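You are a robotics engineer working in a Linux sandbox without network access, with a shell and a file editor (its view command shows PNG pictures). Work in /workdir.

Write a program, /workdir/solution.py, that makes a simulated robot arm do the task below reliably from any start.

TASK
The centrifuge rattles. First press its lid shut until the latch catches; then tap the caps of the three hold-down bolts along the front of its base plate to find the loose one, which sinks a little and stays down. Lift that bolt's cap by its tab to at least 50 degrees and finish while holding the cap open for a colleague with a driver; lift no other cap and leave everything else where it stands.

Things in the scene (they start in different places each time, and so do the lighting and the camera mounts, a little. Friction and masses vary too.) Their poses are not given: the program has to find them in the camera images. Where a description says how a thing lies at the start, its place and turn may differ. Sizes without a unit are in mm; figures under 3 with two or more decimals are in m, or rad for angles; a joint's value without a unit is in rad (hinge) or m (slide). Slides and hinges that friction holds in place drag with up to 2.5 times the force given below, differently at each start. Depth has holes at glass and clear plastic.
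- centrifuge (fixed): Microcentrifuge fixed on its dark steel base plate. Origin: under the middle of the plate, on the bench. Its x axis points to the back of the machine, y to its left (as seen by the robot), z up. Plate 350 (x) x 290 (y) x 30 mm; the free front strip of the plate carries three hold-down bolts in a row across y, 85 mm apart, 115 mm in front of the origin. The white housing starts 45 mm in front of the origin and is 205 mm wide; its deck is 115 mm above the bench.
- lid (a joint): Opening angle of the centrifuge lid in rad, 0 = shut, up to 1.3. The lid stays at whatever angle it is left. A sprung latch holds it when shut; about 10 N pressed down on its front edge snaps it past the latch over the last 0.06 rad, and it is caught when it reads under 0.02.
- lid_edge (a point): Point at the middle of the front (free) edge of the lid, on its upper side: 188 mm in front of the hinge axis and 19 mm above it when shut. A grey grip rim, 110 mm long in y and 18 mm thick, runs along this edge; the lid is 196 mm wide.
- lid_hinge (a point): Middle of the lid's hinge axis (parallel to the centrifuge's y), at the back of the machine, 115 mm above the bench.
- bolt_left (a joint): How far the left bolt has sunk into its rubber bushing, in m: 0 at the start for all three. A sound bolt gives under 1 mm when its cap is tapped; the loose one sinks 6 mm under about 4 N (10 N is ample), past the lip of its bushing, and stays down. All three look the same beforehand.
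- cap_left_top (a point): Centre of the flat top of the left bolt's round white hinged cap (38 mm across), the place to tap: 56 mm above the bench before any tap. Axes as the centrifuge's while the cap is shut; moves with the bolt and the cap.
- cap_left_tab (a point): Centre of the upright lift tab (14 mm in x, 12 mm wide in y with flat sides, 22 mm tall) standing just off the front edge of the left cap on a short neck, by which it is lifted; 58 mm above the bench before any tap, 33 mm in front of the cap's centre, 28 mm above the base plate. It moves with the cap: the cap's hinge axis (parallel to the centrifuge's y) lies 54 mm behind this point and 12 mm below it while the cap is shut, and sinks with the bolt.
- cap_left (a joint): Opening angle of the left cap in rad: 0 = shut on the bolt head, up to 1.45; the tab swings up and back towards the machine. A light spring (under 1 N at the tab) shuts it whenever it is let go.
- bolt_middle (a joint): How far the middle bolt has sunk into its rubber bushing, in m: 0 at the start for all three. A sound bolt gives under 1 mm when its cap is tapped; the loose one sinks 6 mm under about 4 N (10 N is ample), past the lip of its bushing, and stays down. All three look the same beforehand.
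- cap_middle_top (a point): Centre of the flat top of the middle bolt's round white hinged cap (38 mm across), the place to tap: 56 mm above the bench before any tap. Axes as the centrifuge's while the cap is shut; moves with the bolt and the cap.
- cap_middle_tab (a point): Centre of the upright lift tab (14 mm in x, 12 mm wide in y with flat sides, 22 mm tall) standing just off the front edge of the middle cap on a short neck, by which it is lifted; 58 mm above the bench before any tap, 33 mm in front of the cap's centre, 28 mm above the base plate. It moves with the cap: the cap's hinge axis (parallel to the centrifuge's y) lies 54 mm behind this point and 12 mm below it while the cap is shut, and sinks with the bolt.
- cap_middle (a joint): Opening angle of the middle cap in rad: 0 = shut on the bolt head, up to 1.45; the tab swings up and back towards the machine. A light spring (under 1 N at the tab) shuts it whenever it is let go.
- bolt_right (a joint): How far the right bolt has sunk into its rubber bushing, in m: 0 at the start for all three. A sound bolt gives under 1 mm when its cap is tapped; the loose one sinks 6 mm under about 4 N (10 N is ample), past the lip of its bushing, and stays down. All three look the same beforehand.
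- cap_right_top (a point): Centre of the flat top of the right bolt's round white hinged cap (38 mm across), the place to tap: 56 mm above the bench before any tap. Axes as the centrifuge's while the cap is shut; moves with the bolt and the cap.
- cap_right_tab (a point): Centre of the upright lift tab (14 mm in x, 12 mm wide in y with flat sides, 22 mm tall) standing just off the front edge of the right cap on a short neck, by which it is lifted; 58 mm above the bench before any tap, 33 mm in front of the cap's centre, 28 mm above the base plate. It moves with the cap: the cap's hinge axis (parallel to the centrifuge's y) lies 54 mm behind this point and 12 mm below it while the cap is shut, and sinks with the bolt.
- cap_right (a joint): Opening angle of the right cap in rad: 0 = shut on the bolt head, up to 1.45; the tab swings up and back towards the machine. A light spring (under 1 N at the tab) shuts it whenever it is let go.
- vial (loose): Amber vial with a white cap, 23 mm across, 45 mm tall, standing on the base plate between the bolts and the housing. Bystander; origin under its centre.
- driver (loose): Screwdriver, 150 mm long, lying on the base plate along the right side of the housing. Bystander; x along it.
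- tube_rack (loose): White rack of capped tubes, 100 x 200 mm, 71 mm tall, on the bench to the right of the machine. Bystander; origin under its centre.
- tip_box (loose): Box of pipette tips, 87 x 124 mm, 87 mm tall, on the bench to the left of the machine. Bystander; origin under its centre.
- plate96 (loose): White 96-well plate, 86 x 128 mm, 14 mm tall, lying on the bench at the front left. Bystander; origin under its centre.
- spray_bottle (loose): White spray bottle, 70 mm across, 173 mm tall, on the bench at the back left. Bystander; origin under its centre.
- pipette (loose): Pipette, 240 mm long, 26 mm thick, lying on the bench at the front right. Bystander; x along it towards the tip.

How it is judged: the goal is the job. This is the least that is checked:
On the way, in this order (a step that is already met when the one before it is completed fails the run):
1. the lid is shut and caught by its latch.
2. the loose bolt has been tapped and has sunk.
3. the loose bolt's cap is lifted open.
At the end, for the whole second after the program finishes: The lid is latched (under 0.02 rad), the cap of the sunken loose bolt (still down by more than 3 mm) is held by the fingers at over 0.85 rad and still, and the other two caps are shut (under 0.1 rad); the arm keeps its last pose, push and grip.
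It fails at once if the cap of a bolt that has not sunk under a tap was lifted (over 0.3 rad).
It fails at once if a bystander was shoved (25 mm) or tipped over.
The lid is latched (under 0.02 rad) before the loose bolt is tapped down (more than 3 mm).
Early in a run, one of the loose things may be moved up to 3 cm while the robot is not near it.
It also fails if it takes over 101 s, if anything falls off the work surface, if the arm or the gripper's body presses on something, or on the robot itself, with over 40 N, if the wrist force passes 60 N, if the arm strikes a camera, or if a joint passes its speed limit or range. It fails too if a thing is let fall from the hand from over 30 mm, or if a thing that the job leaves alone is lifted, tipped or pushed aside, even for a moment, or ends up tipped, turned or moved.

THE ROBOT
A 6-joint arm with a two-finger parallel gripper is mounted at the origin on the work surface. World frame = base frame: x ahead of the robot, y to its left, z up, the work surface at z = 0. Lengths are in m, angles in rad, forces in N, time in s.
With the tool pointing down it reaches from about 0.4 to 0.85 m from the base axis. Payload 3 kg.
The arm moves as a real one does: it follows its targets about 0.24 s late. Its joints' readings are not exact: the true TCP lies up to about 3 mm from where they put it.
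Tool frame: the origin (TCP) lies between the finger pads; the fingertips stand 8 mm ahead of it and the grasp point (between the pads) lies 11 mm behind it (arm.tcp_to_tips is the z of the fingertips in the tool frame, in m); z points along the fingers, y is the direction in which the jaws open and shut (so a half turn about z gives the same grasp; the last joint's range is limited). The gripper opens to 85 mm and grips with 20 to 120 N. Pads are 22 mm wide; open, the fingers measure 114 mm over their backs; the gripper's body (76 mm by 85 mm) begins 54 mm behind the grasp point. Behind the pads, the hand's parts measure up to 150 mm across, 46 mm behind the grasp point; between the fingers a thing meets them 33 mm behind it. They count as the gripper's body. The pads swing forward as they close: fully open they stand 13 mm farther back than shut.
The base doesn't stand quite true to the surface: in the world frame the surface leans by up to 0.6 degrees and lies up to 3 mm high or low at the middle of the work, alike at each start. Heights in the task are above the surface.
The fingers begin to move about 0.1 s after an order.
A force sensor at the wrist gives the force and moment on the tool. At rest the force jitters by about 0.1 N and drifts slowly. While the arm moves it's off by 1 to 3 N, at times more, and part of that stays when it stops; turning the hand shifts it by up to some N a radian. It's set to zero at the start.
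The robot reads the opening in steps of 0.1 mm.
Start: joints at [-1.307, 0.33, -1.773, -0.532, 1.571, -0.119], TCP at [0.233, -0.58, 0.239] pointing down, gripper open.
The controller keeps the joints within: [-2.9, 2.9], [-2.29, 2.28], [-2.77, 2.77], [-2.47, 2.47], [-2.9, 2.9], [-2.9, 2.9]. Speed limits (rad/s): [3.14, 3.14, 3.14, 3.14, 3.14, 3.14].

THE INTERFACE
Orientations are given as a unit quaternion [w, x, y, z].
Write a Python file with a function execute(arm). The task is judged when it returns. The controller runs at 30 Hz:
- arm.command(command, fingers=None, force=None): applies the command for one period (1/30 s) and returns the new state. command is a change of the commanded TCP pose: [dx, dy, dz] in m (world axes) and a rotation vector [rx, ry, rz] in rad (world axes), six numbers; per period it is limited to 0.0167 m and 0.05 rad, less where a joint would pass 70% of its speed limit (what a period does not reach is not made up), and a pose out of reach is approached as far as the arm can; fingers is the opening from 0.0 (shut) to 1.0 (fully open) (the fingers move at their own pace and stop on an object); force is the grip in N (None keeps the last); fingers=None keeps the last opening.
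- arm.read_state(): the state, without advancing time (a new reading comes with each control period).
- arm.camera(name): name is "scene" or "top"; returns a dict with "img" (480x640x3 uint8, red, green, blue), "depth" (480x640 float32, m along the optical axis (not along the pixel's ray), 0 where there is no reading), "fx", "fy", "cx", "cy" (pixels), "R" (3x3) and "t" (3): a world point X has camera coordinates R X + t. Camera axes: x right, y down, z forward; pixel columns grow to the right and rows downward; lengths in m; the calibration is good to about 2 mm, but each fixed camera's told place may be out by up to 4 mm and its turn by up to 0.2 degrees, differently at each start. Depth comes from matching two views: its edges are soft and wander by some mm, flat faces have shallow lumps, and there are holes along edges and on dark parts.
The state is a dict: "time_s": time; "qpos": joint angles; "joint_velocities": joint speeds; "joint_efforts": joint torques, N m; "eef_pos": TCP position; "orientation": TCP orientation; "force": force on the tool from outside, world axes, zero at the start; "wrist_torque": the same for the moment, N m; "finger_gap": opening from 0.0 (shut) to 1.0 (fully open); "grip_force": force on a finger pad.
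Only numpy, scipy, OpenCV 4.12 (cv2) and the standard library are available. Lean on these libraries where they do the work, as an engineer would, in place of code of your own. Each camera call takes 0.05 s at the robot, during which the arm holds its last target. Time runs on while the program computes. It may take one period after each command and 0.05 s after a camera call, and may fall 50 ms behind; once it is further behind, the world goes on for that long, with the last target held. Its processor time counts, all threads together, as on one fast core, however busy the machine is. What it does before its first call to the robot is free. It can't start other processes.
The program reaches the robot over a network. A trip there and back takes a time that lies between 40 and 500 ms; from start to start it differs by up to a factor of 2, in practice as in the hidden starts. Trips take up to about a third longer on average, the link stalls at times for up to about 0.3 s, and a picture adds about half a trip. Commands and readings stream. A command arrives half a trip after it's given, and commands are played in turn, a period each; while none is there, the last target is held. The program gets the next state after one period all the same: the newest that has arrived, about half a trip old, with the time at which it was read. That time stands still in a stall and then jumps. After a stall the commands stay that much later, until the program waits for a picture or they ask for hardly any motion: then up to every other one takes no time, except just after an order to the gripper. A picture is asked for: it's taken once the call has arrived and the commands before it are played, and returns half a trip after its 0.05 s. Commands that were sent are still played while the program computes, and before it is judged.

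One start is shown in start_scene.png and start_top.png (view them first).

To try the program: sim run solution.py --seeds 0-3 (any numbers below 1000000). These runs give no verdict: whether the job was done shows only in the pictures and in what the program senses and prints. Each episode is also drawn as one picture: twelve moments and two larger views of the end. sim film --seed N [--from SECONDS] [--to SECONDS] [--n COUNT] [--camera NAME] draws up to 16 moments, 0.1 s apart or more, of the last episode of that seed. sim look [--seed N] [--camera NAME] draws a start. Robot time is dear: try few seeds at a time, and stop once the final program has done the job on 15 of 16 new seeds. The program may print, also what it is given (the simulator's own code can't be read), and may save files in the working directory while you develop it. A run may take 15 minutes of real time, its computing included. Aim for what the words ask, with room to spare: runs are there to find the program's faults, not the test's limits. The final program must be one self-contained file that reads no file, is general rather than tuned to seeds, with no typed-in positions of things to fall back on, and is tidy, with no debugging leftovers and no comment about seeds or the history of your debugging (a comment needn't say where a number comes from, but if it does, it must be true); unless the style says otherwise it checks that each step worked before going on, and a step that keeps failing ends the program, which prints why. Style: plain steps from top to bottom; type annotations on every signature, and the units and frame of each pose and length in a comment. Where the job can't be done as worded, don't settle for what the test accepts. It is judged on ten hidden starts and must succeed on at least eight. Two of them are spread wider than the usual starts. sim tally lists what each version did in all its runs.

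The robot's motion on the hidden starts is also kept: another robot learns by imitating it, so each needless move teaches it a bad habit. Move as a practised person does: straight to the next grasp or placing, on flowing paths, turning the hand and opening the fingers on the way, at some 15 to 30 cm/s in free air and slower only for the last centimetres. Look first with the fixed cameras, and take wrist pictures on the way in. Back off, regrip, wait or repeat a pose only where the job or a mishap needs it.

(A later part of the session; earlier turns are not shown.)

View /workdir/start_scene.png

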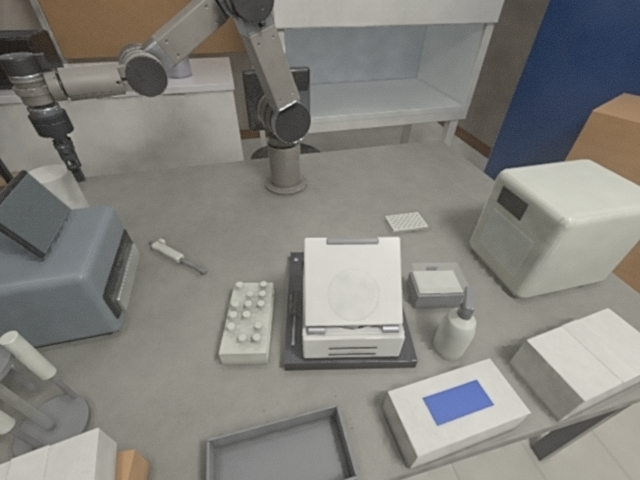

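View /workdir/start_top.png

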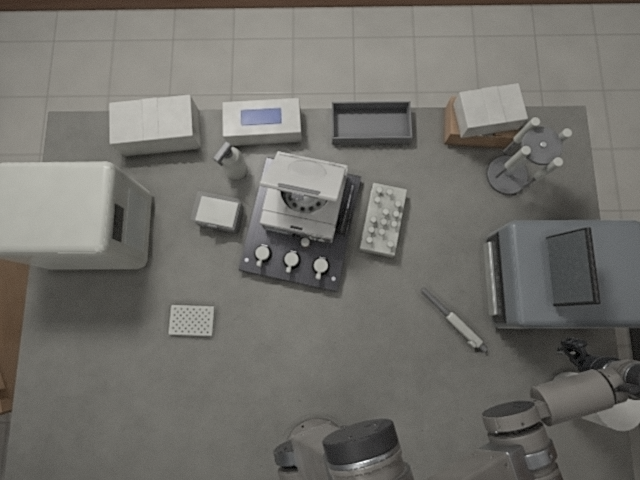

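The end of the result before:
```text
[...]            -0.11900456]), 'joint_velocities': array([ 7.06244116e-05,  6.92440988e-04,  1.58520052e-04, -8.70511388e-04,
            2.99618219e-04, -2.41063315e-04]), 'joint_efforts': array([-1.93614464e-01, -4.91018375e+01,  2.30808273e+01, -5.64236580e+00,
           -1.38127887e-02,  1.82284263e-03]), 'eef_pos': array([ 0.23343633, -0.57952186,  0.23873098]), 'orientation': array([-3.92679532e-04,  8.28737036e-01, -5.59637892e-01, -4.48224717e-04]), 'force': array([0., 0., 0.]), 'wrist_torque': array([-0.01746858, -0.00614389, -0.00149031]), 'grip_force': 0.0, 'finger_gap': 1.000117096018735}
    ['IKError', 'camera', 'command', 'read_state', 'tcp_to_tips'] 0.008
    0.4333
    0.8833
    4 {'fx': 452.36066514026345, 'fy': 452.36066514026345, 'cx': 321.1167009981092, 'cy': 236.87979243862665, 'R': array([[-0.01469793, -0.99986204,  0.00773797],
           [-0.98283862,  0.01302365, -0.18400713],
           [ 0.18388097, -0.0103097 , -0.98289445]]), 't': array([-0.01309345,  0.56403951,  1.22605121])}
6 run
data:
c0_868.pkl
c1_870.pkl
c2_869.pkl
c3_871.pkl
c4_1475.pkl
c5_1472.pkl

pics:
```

```bash
cd /workdir; cat > v.py <<'E'
import numpy as np,pickle,glob,cv2
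def cloud(c):
    v,u=np.mgrid[:480,:640]; z=c['depth']
    P=np.stack([(u-c['cx'])/c['fx']*z,(v-c['cy'])/c['fy']*z,z],-1)
    return (P-c['t'])@c['R']
rows=[];rows2=[]
for f in sorted(glob.glob('data/c*.pkl')):
    d=pickle.load(open(f,'rb'))
    for n,rr,(x0,y0) in(('top',rows,(205,125)),('scene',rows2,(250,190))):
        c=d[n];P=cloud(c)
        print(f,n,-c['R'].T@c['t'],c['fx'])
        im=c['img'][y0:y0+200,x0:x0+200,::-1]
        h=cv2.applyColorMap(np.clip(P[...,2]/(.3)*255,0,255).astype('u1'),cv2.COLORMAP_TURBO);h[c['depth']==0]=0
        rr.append(cv2.resize(np.vstack([im,h[y0:y0+200,x0:x0+200]]),None,fx=3,fy=3,interpolation=cv2.INTER_CUBIC))
cv2.imwrite('a.png',np.hstack(rows[:3]));cv2.imwrite('b.png',np.hstack(rows[3:]));cv2.imwrite('c.png',np.hstack(rows2[:3]))
E
python3 v.py
```

View /workdir/a.png

View /workdir/b.png

View /workdir/c.png

```text
data/c0_868.pkl top [ 0.3348516  -0.02998798  1.29478422] 452.36066514026345
data/c0_868.pkl scene [ 1.12668003 -0.14129666  0.69294212] 320.17825778221226
data/c1_870.pkl top [ 0.34273063 -0.01941748  1.32193974] 452.36066514026345
data/c1_870.pkl scene [ 1.14521344 -0.15254643  0.6817445 ] 320.17825778221226
data/c2_869.pkl top [ 0.32946946 -0.0024837   1.3207417 ] 452.36066514026345
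data/c2_869.pkl scene [ 1.14664143 -0.13664478  0.68075428] 320.17825778221226
data/c3_871.pkl top [ 0.3197965  -0.02036796  1.31750124] 452.36066514026345
data/c3_871.pkl scene [ 1.1286447  -0.16297623  0.6562947 ] 320.17825778221226
data/c4_1475.pkl top [ 0.32871989 -0.00779728  1.30896754] 452.36066514026345
data/c4_1475.pkl scene [ 1.13207062 -0.15464948  0.67953645] 320.17825778221226
data/c5_1472.pkl top [ 0.32043823 -0.03321714  1.32165312] 452.36066514026345
data/c5_1472.pkl scene [ 1.14300044 -0.12684026  0.67989427] 320.17825778221226
```

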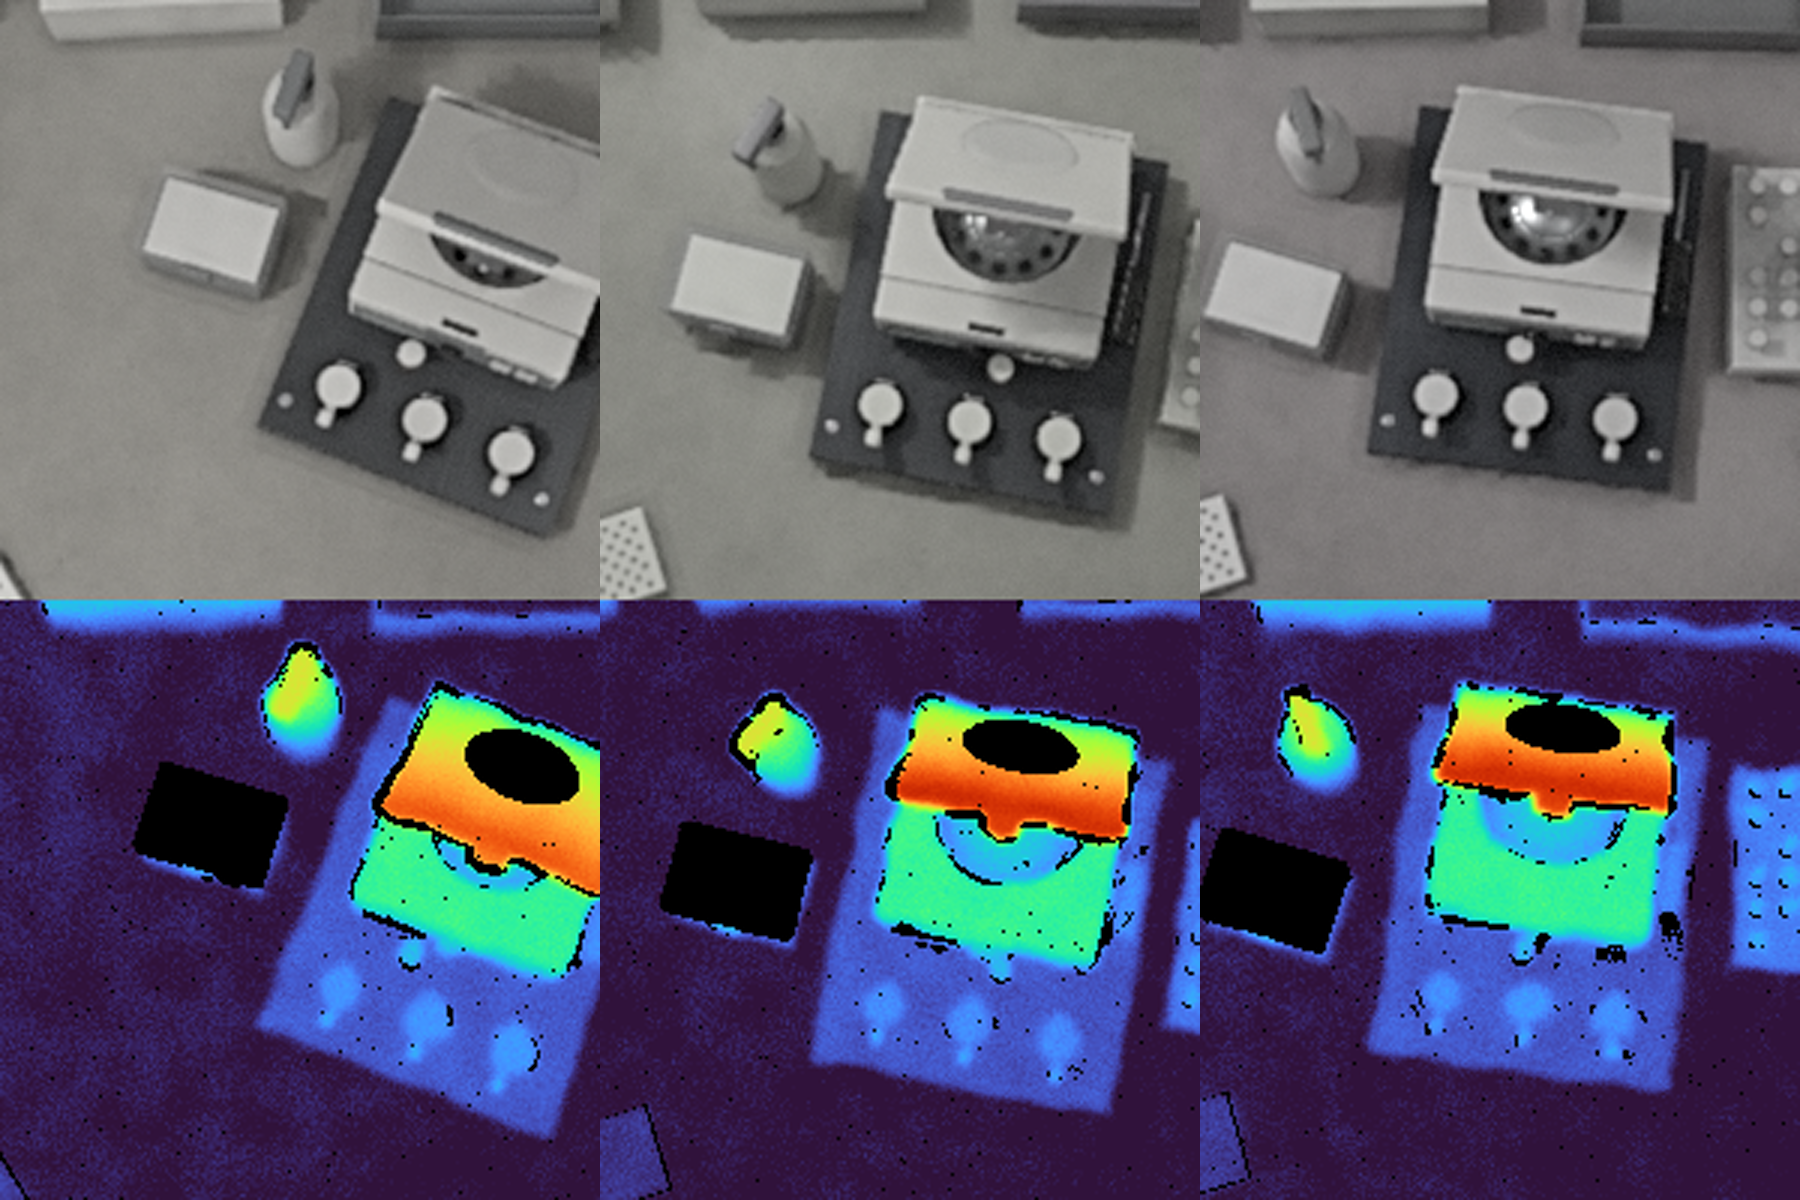

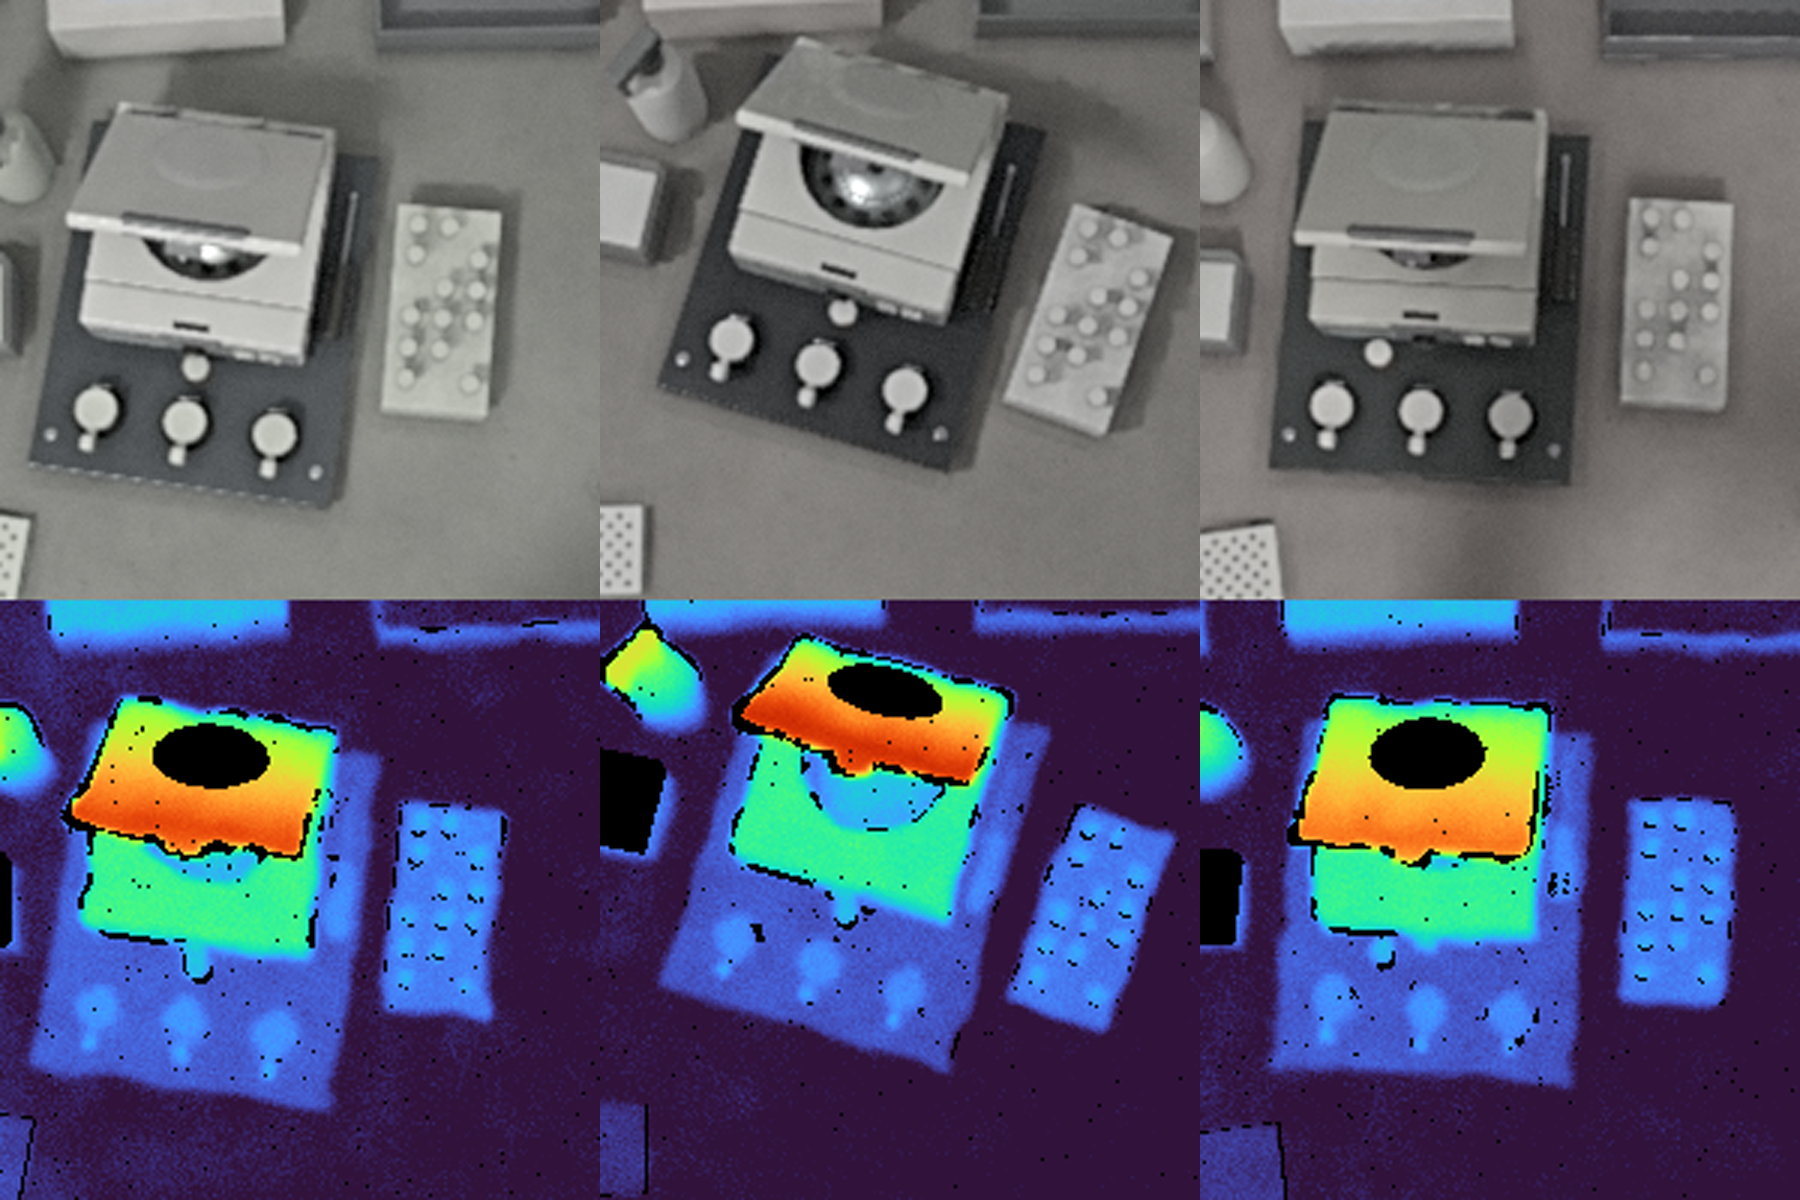

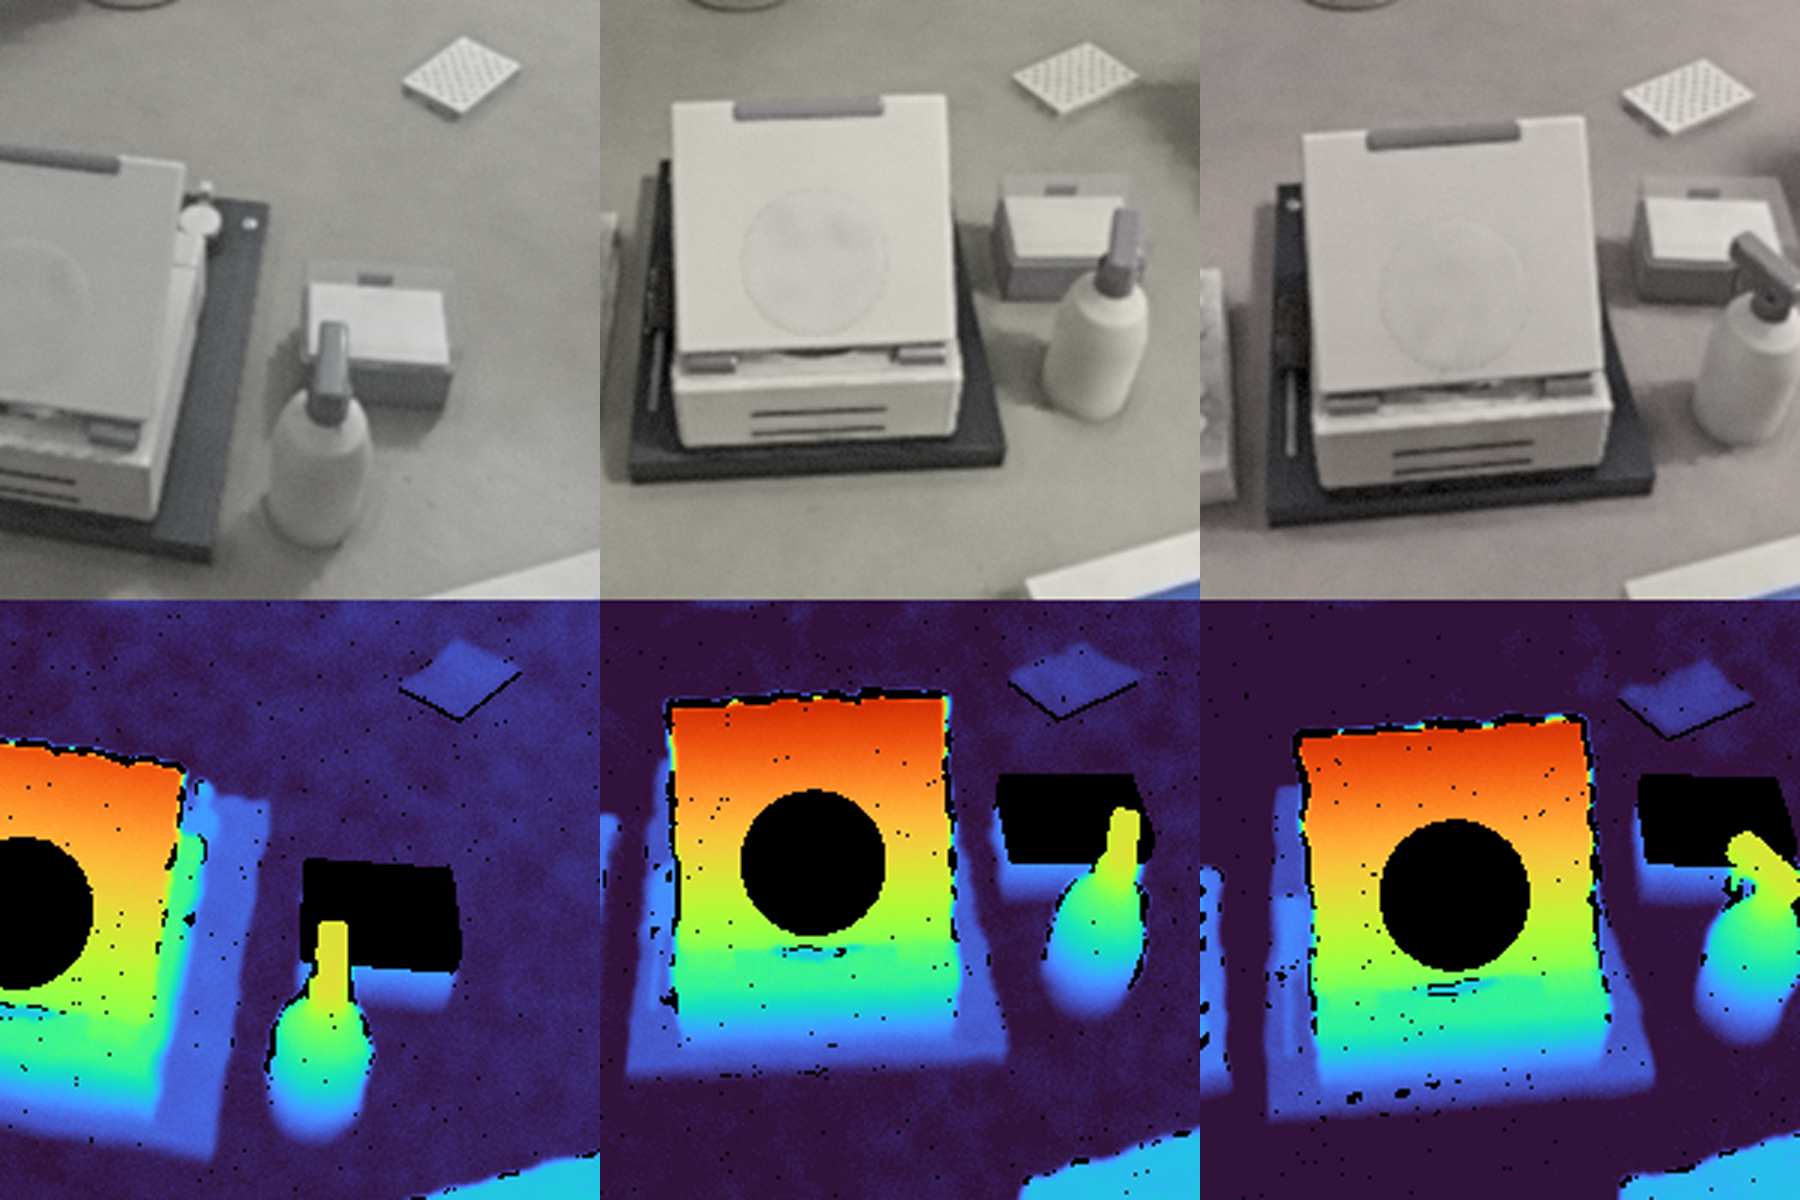

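```bash
cd /workdir; cat > per.py <<'E'
import numpy as np,cv2,pickle,glob,time
from scipy import ndimage, optimize
from scipy.spatial.transform import Rotation as Rot
def cloud(c):
    v,u=np.mgrid[:480,:640]; z=c['depth']
    P=np.stack([(u-c['cx'])/c['fx']*z,(v-c['cy'])/c['fy']*z,z],-1)
    return (P-c['t'])@c['R']
def proj(c,P):
    Q=P@c['R'].T+c['t']
    return (c['fx']*Q[...,0]/Q[...,2]+c['cx']).astype('f4'),(c['fy']*Q[...,1]/Q[...,2]+c['cy']).astype('f4')
def find(c):
    g=cv2.cvtColor(c['img'],cv2.COLOR_RGB2GRAY).astype('f4')
    s=.003
    xs=np.arange(.25,.95,s);ys=np.arange(-.5,.5,s)
    X,Y=np.meshgrid(xs,ys,indexing='ij')
    o=cv2.remap(g,*proj(c,np.stack([X,Y,0*X+.056],-1)),cv2.INTER_LINEAR)
    o=np.log(o+10)
    a=np.arange(-11,12)*s; r=np.hypot(*np.meshgrid(a,a))
    T=(r<.019).astype('f4')
    m=cv2.matchTemplate(o,T,cv2.TM_CCOEFF_NORMED)
    pk=np.argwhere((m==ndimage.maximum_filter(m,9))&(m>.55))
    pts=np.c_[xs[pk[:,0]+11],ys[pk[:,1]+11]]
    print(np.c_[pts,m[tuple(pk.T)]].round(3))
    i=np.argsort(-m[tuple(pk.T)])[:3]; p=pts[i]; p=p[np.argsort(p[:,1])]
    out=[]
    for q in p:
        for it in range(3):
            an=np.linspace(0,2*np.pi,48,endpoint=False);an=an[abs(np.sin(an))>.45]
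            rr=np.arange(.012,.026,.0005)
            P=np.stack([q[0]+np.cos(an)[:,None]*rr,q[1]+np.sin(an)[:,None]*rr,np.full((len(an),len(rr)),.056)],-1)
            pr=cv2.remap(g,*proj(c,P),cv2.INTER_CUBIC)
            w=np.maximum(-np.diff(pr,axis=1),0)**2
            re=(w*(rr[1:]-.00025)).sum(1)/w.sum(1)
            sol=np.linalg.lstsq(np.c_[np.cos(an),np.sin(an),np.ones(len(an))],re,rcond=None)[0]
            q=q+sol[:2]
        out.append(q)
    out=np.array(out);d=out[2]-out[0]
    yaw=np.arctan2(-d[0],d[1])
    R=Rot.from_euler('z',yaw).as_matrix()
    O=np.r_[out.mean(0),0]+R@[.115,0,0]
    print('span',np.linalg.norm(d),'bow',out[1]-out.mean(0),'r',sol[2],'O',O,'yaw',yaw)
    return O,R
if __name__=='__main__':
  ims=[]
  for f in sorted(glob.glob('data/c*.pkl')):
    d=pickle.load(open(f,'rb'))
    O,R=find(d['top']);find(d['top2'])
    im=np.zeros((700,900,3),'u1')
    for n,col in(('top',(0,255,0)),('scene',(0,0,255))):
        L=((cloud(d[n])-O)@R)[d[n]['depth']>0]
        b=L[(abs(L[:,0])<.35)&(abs(L[:,1])<.4)&(abs(L[:,2])<.012)]
        print(n,'bench',np.linalg.lstsq(np.c_[b[:,:2],np.ones(len(b))],b[:,2],rcond=None)[0].round(4))
        k=L[(abs(L[:,1])<.085)&(L[:,2]>.16)&(L[:,2]<.22)&(abs(L[:,0])<.2)]
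        m=k.mean(0);nn=np.linalg.svd(k-m,full_matrices=False)[2][2];nn*=np.sign(nn[2])
        print(n,'lid n',nn.round(3),'ang',np.arctan2(nn[0],nn[2]).round(3),'hinge x (19mm)',(m@nn-.019-.115*nn[2])/nn[0])
        k=L[(L[:,2]>.18)&(L[:,2]<.24)&(abs(L[:,0])<.2)&(abs(L[:,1])<.115)]
        print('  y',np.percentile(k[:,1],[2,98]).mean())
        S=L[(abs(L[:,1])<.05)&(abs(L[:,0])<.22)&(L[:,2]<.33)&(L[:,2]>-.01)]
        im[(680-S[:,2]*2000).astype(int).clip(0,699),(450+S[:,0]*2000).astype(int)]=col
    for x in np.arange(-.2,.21,.05): im[::4,int(450+x*2000)]=120
    for z in np.arange(0,.33,.05): im[int(680-z*2000),::4]=120
    ims.append(cv2.dilate(im,np.ones((2,2))))
  cv2.imwrite('a.png',np.vstack([np.hstack(ims[:2]),np.hstack(ims[2:4])]))
E
python3 per.py
```

View /workdir/a.png

```text
[[ 0.301  0.061  0.574]
 [ 0.463 -0.17   0.782]
 [ 0.496 -0.092  0.777]
 [ 0.526 -0.011  0.756]
 [ 0.76   0.028  0.598]]
span 0.1694406255698294 bow [ 3.71504667e-05 -1.21995793e-04] r 0.020177678083122756 O [ 0.60181939 -0.13353552  0.        ] yaw -0.3768238076145095
[[ 0.304  0.064  0.558]
 [ 0.463 -0.17   0.781]
 [ 0.496 -0.092  0.771]
 [ 0.526 -0.011  0.754]
 [ 0.7    0.208  0.563]
 [ 0.76   0.028  0.6  ]]
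span 0.16941704493114537 bow [ 6.38003157e-05 -1.15649671e-04] r 0.020169498816437335 O [ 0.60181976 -0.1335214   0.        ] yaw -0.37665180043114144
top bench [-0.      0.0088  0.0006]
top lid n [ 0.539 -0.008  0.842] ang 0.569 hinge x (19mm) 0.16275542896746883
  y -0.003081750577159363
scene bench [-0.002   0.0083  0.0044]
scene lid n [ 0.574 -0.003  0.819] ang 0.611 hinge x (19mm) 0.15441426473898873
  y -0.0041952321039078755
[[ 0.457 -0.098  0.798]
 [ 0.469  0.172  0.558]
 [ 0.472 -0.014  0.793]
 [ 0.478 -0.407  0.557]
 [ 0.484  0.07   0.744]
 [ 0.487 -0.212  0.594]]
span 0.16991604339405192 bow [-4.96661370e-05  6.61268544e-06] r 0.020076999040324284 O [ 0.58405809 -0.03345846  0.        ] yaw -0.16718656608951848
[[ 0.457 -0.098  0.797]
 [ 0.472 -0.014  0.792]
 [ 0.484  0.07   0.744]
 [ 0.487 -0.212  0.594]]
span 0.16994583015454492 bow [ 1.01020095e-05 -3.98745488e-06] r 0.020079934499432364 O [ 0.58402844 -0.03338877  0.        ] yaw -0.16667530903276143
top bench [-0.0001  0.0066 -0.0005]
top lid n [0.575 0.003 0.818] ang 0.613 hinge x (19mm) 0.17792955678733943
  y -0.0035003008273240543
scene bench [0.0011 0.0075 0.0015]
scene lid n [ 0.702 -0.003  0.712] ang 0.778 hinge x (19mm) 0.1558694930095233
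  y 0.0011498061756519892
[[ 0.499 -0.086  0.794]
 [ 0.508 -0.002  0.798]
 [ 0.52   0.082  0.767]]
span 0.16980190559671032 bow [ 1.97891350e-05 -7.97478644e-05] r 0.02022888730442146 O [ 0.62274546 -0.01537167  0.        ] yaw -0.1156079915483733
[[ 0.499 -0.086  0.798]
 [ 0.508 -0.002  0.802]
 [ 0.52   0.082  0.76 ]]
span 0.1698141198591668 bow [ 2.28746904e-05 -6.68719936e-05] r 0.020195932917224765 O [ 0.62274054 -0.01540747  0.        ] yaw -0.11554882088640331
top bench [0.0042 0.009  0.0007]
top lid n [0.585 0.003 0.811] ang 0.625 hinge x (19mm) 0.17783183454655047
  y -0.001777027604110075
scene bench [ 0.002   0.0118 -0.0019]
scene lid n [ 0.693 -0.005  0.721] ang 0.766 hinge x (19mm) 0.14712701675588113
  y -0.0006662939440891941
[[0.481 0.064 0.778]
 [0.496 0.145 0.761]
 [0.511 0.229 0.763]
 [0.736 0.316 0.601]]
span 0.1697646955826394 bow [-2.73307153e-05 -5.99493295e-05] r 0.020200989594036756 O [0.60822578 0.12737967 0.        ] yaw -0.16282662762558817
[[0.481 0.064 0.772]
 [0.496 0.145 0.757]
 [0.511 0.229 0.762]
 [0.736 0.316 0.603]]
span 0.16977404673016655 bow [-2.05506586e-05 -5.27761049e-05] r 0.020241590982348297 O [0.60823308 0.1273228  0.        ] yaw -0.1631941920768798
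top bench [-0.0008  0.0112  0.0025]
top lid n [ 0.544 -0.01   0.839] ang 0.576 hinge x (19mm) 0.1694526252608433
  y -0.003053149081541695
scene bench [ 0.0023  0.0113 -0.0018]
scene lid n [ 0.638 -0.005  0.77 ] ang 0.692 hinge x (19mm) 0.14951291895207422
  y -0.007568380184605088
[[0.505 0.34  0.581]
 [0.514 0.022 0.782]
 [0.538 0.103 0.752]
 [0.565 0.184 0.749]
 [0.793 0.265 0.62 ]]
span 0.1698295289107353 bow [ 4.32459082e-05 -4.41321664e-05] r 0.02016827142289499 O [0.64821267 0.06851377 0.        ] yaw -0.30070239233588664
[[0.514 0.022 0.784]
 [0.538 0.103 0.755]
 [0.565 0.184 0.747]
 [0.793 0.265 0.62 ]]
span 0.16985210581632004 bow [ 6.9802456e-05 -2.6404125e-05] r 0.020192359037545012 O [0.64820775 0.06854723 0.        ] yaw -0.30052448678689925
top bench [-0.0004  0.0098 -0.0013]
top lid n [0.593 0.004 0.805] ang 0.635 hinge x (19mm) 0.17576563752428653
  y -0.003105528984088869
scene bench [-0.0002  0.0073  0.0001]
scene lid n [0.716 0.002 0.698] ang 0.798 hinge x (19mm) 0.15184516335639792
  y -0.0006990986660528262
[[0.502 0.034 0.788]
 [0.505 0.118 0.819]
 [0.508 0.202 0.813]]
span 0.1694516589995008 bow [-2.34159631e-05 -3.94813746e-05] r 0.020370952876988285 O [0.61821383 0.11272149 0.        ] yaw -0.04775806428696203
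[[0.502 0.034 0.782]
 [0.505 0.118 0.821]
 [0.508 0.202 0.814]]
span 0.16940701504910585 bow [-6.26784497e-05 -2.78725528e-05] r 0.020347733214754686 O [0.61825268 0.11274347 0.        ] yaw -0.04763104724688814
top bench [0.0016 0.0079 0.    ]
top lid n [ 0.488 -0.002  0.873] ang 0.51 hinge x (19mm) 0.16239220279742442
  y -0.0033345982629264317
scene bench [0.0027 0.0082 0.0062]
scene lid n [ 0.547 -0.004  0.837] ang 0.578 hinge x (19mm) 0.15898981557552475
  y -0.001904435553186902
```

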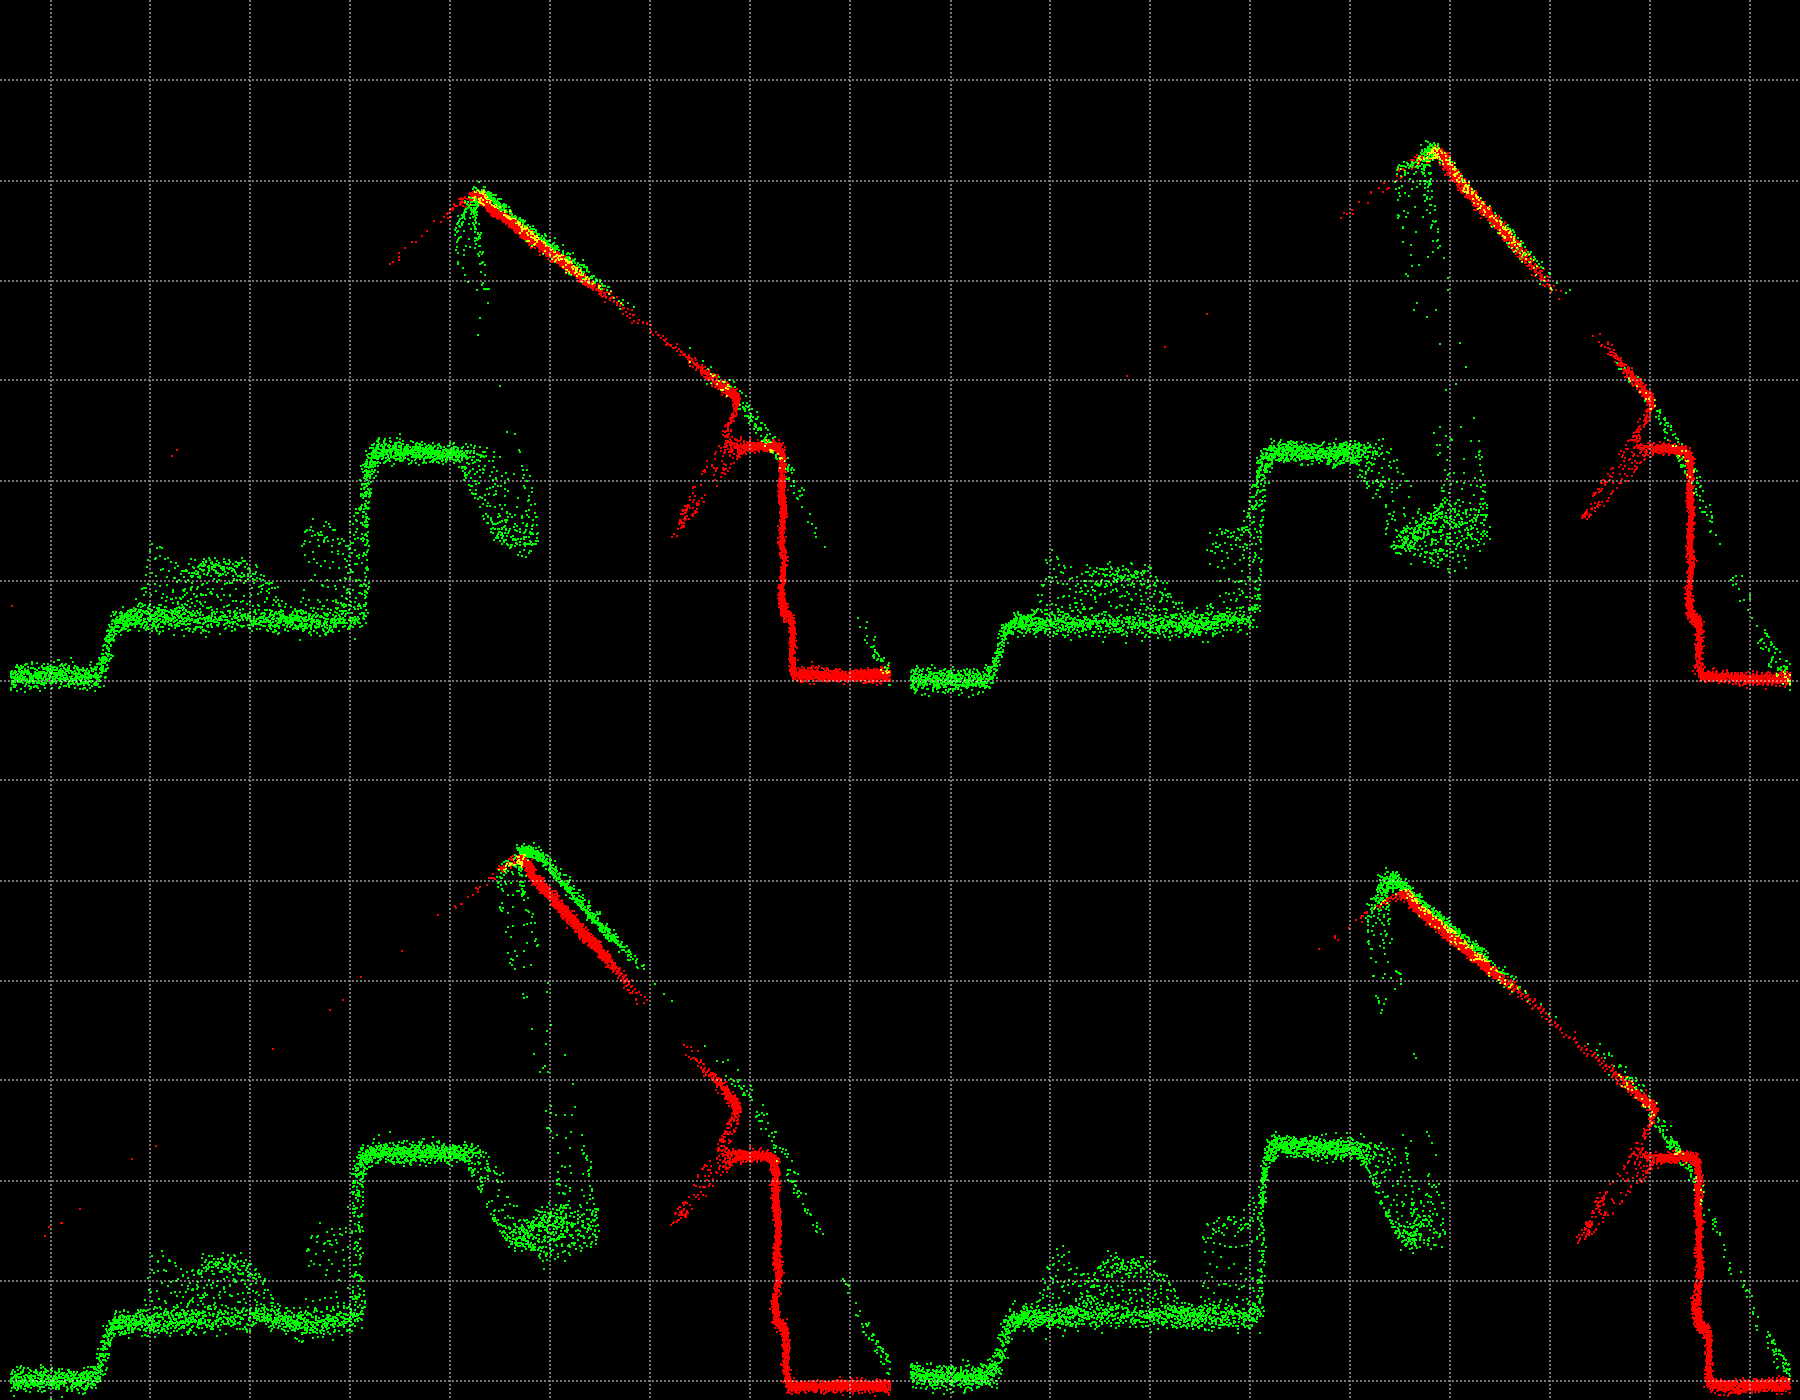

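```bash
cd /workdir; cat > hm.py <<'E'
from per import *
ims=[]
for f in sorted(glob.glob('data/c*.pkl'))[:4]:
    d=pickle.load(open(f,'rb'))
    P=np.vstack([cloud(d[n])[d[n]['depth']>0] for n in('top','scene')])
    P=P[(P[:,0]>-.1)&(P[:,0]<1)&(abs(P[:,1])<.9)&(P[:,2]<.5)]
    H=np.zeros((221,361));np.maximum.at(H,(((1-P[:,0])*200).astype(int),((.9-P[:,1])*200).astype(int)),P[:,2])
    im=cv2.resize(cv2.applyColorMap((H/.4*255).clip(0,255).astype('u1'),cv2.COLORMAP_TURBO),None,fx=2.5,fy=2.5,interpolation=0)
    im[::50,::3]=200;im[::3,::50]=200
    cv2.circle(im,(int((.9+.58)*500),int((1-.233)*500)),28,(255,255,255),2)
    ims.append(im)
cv2.imwrite('a.png',np.vstack([np.hstack(ims[:2]),np.hstack(ims[2:4])]))
E
python3 hm.py
```

View /workdir/a.png

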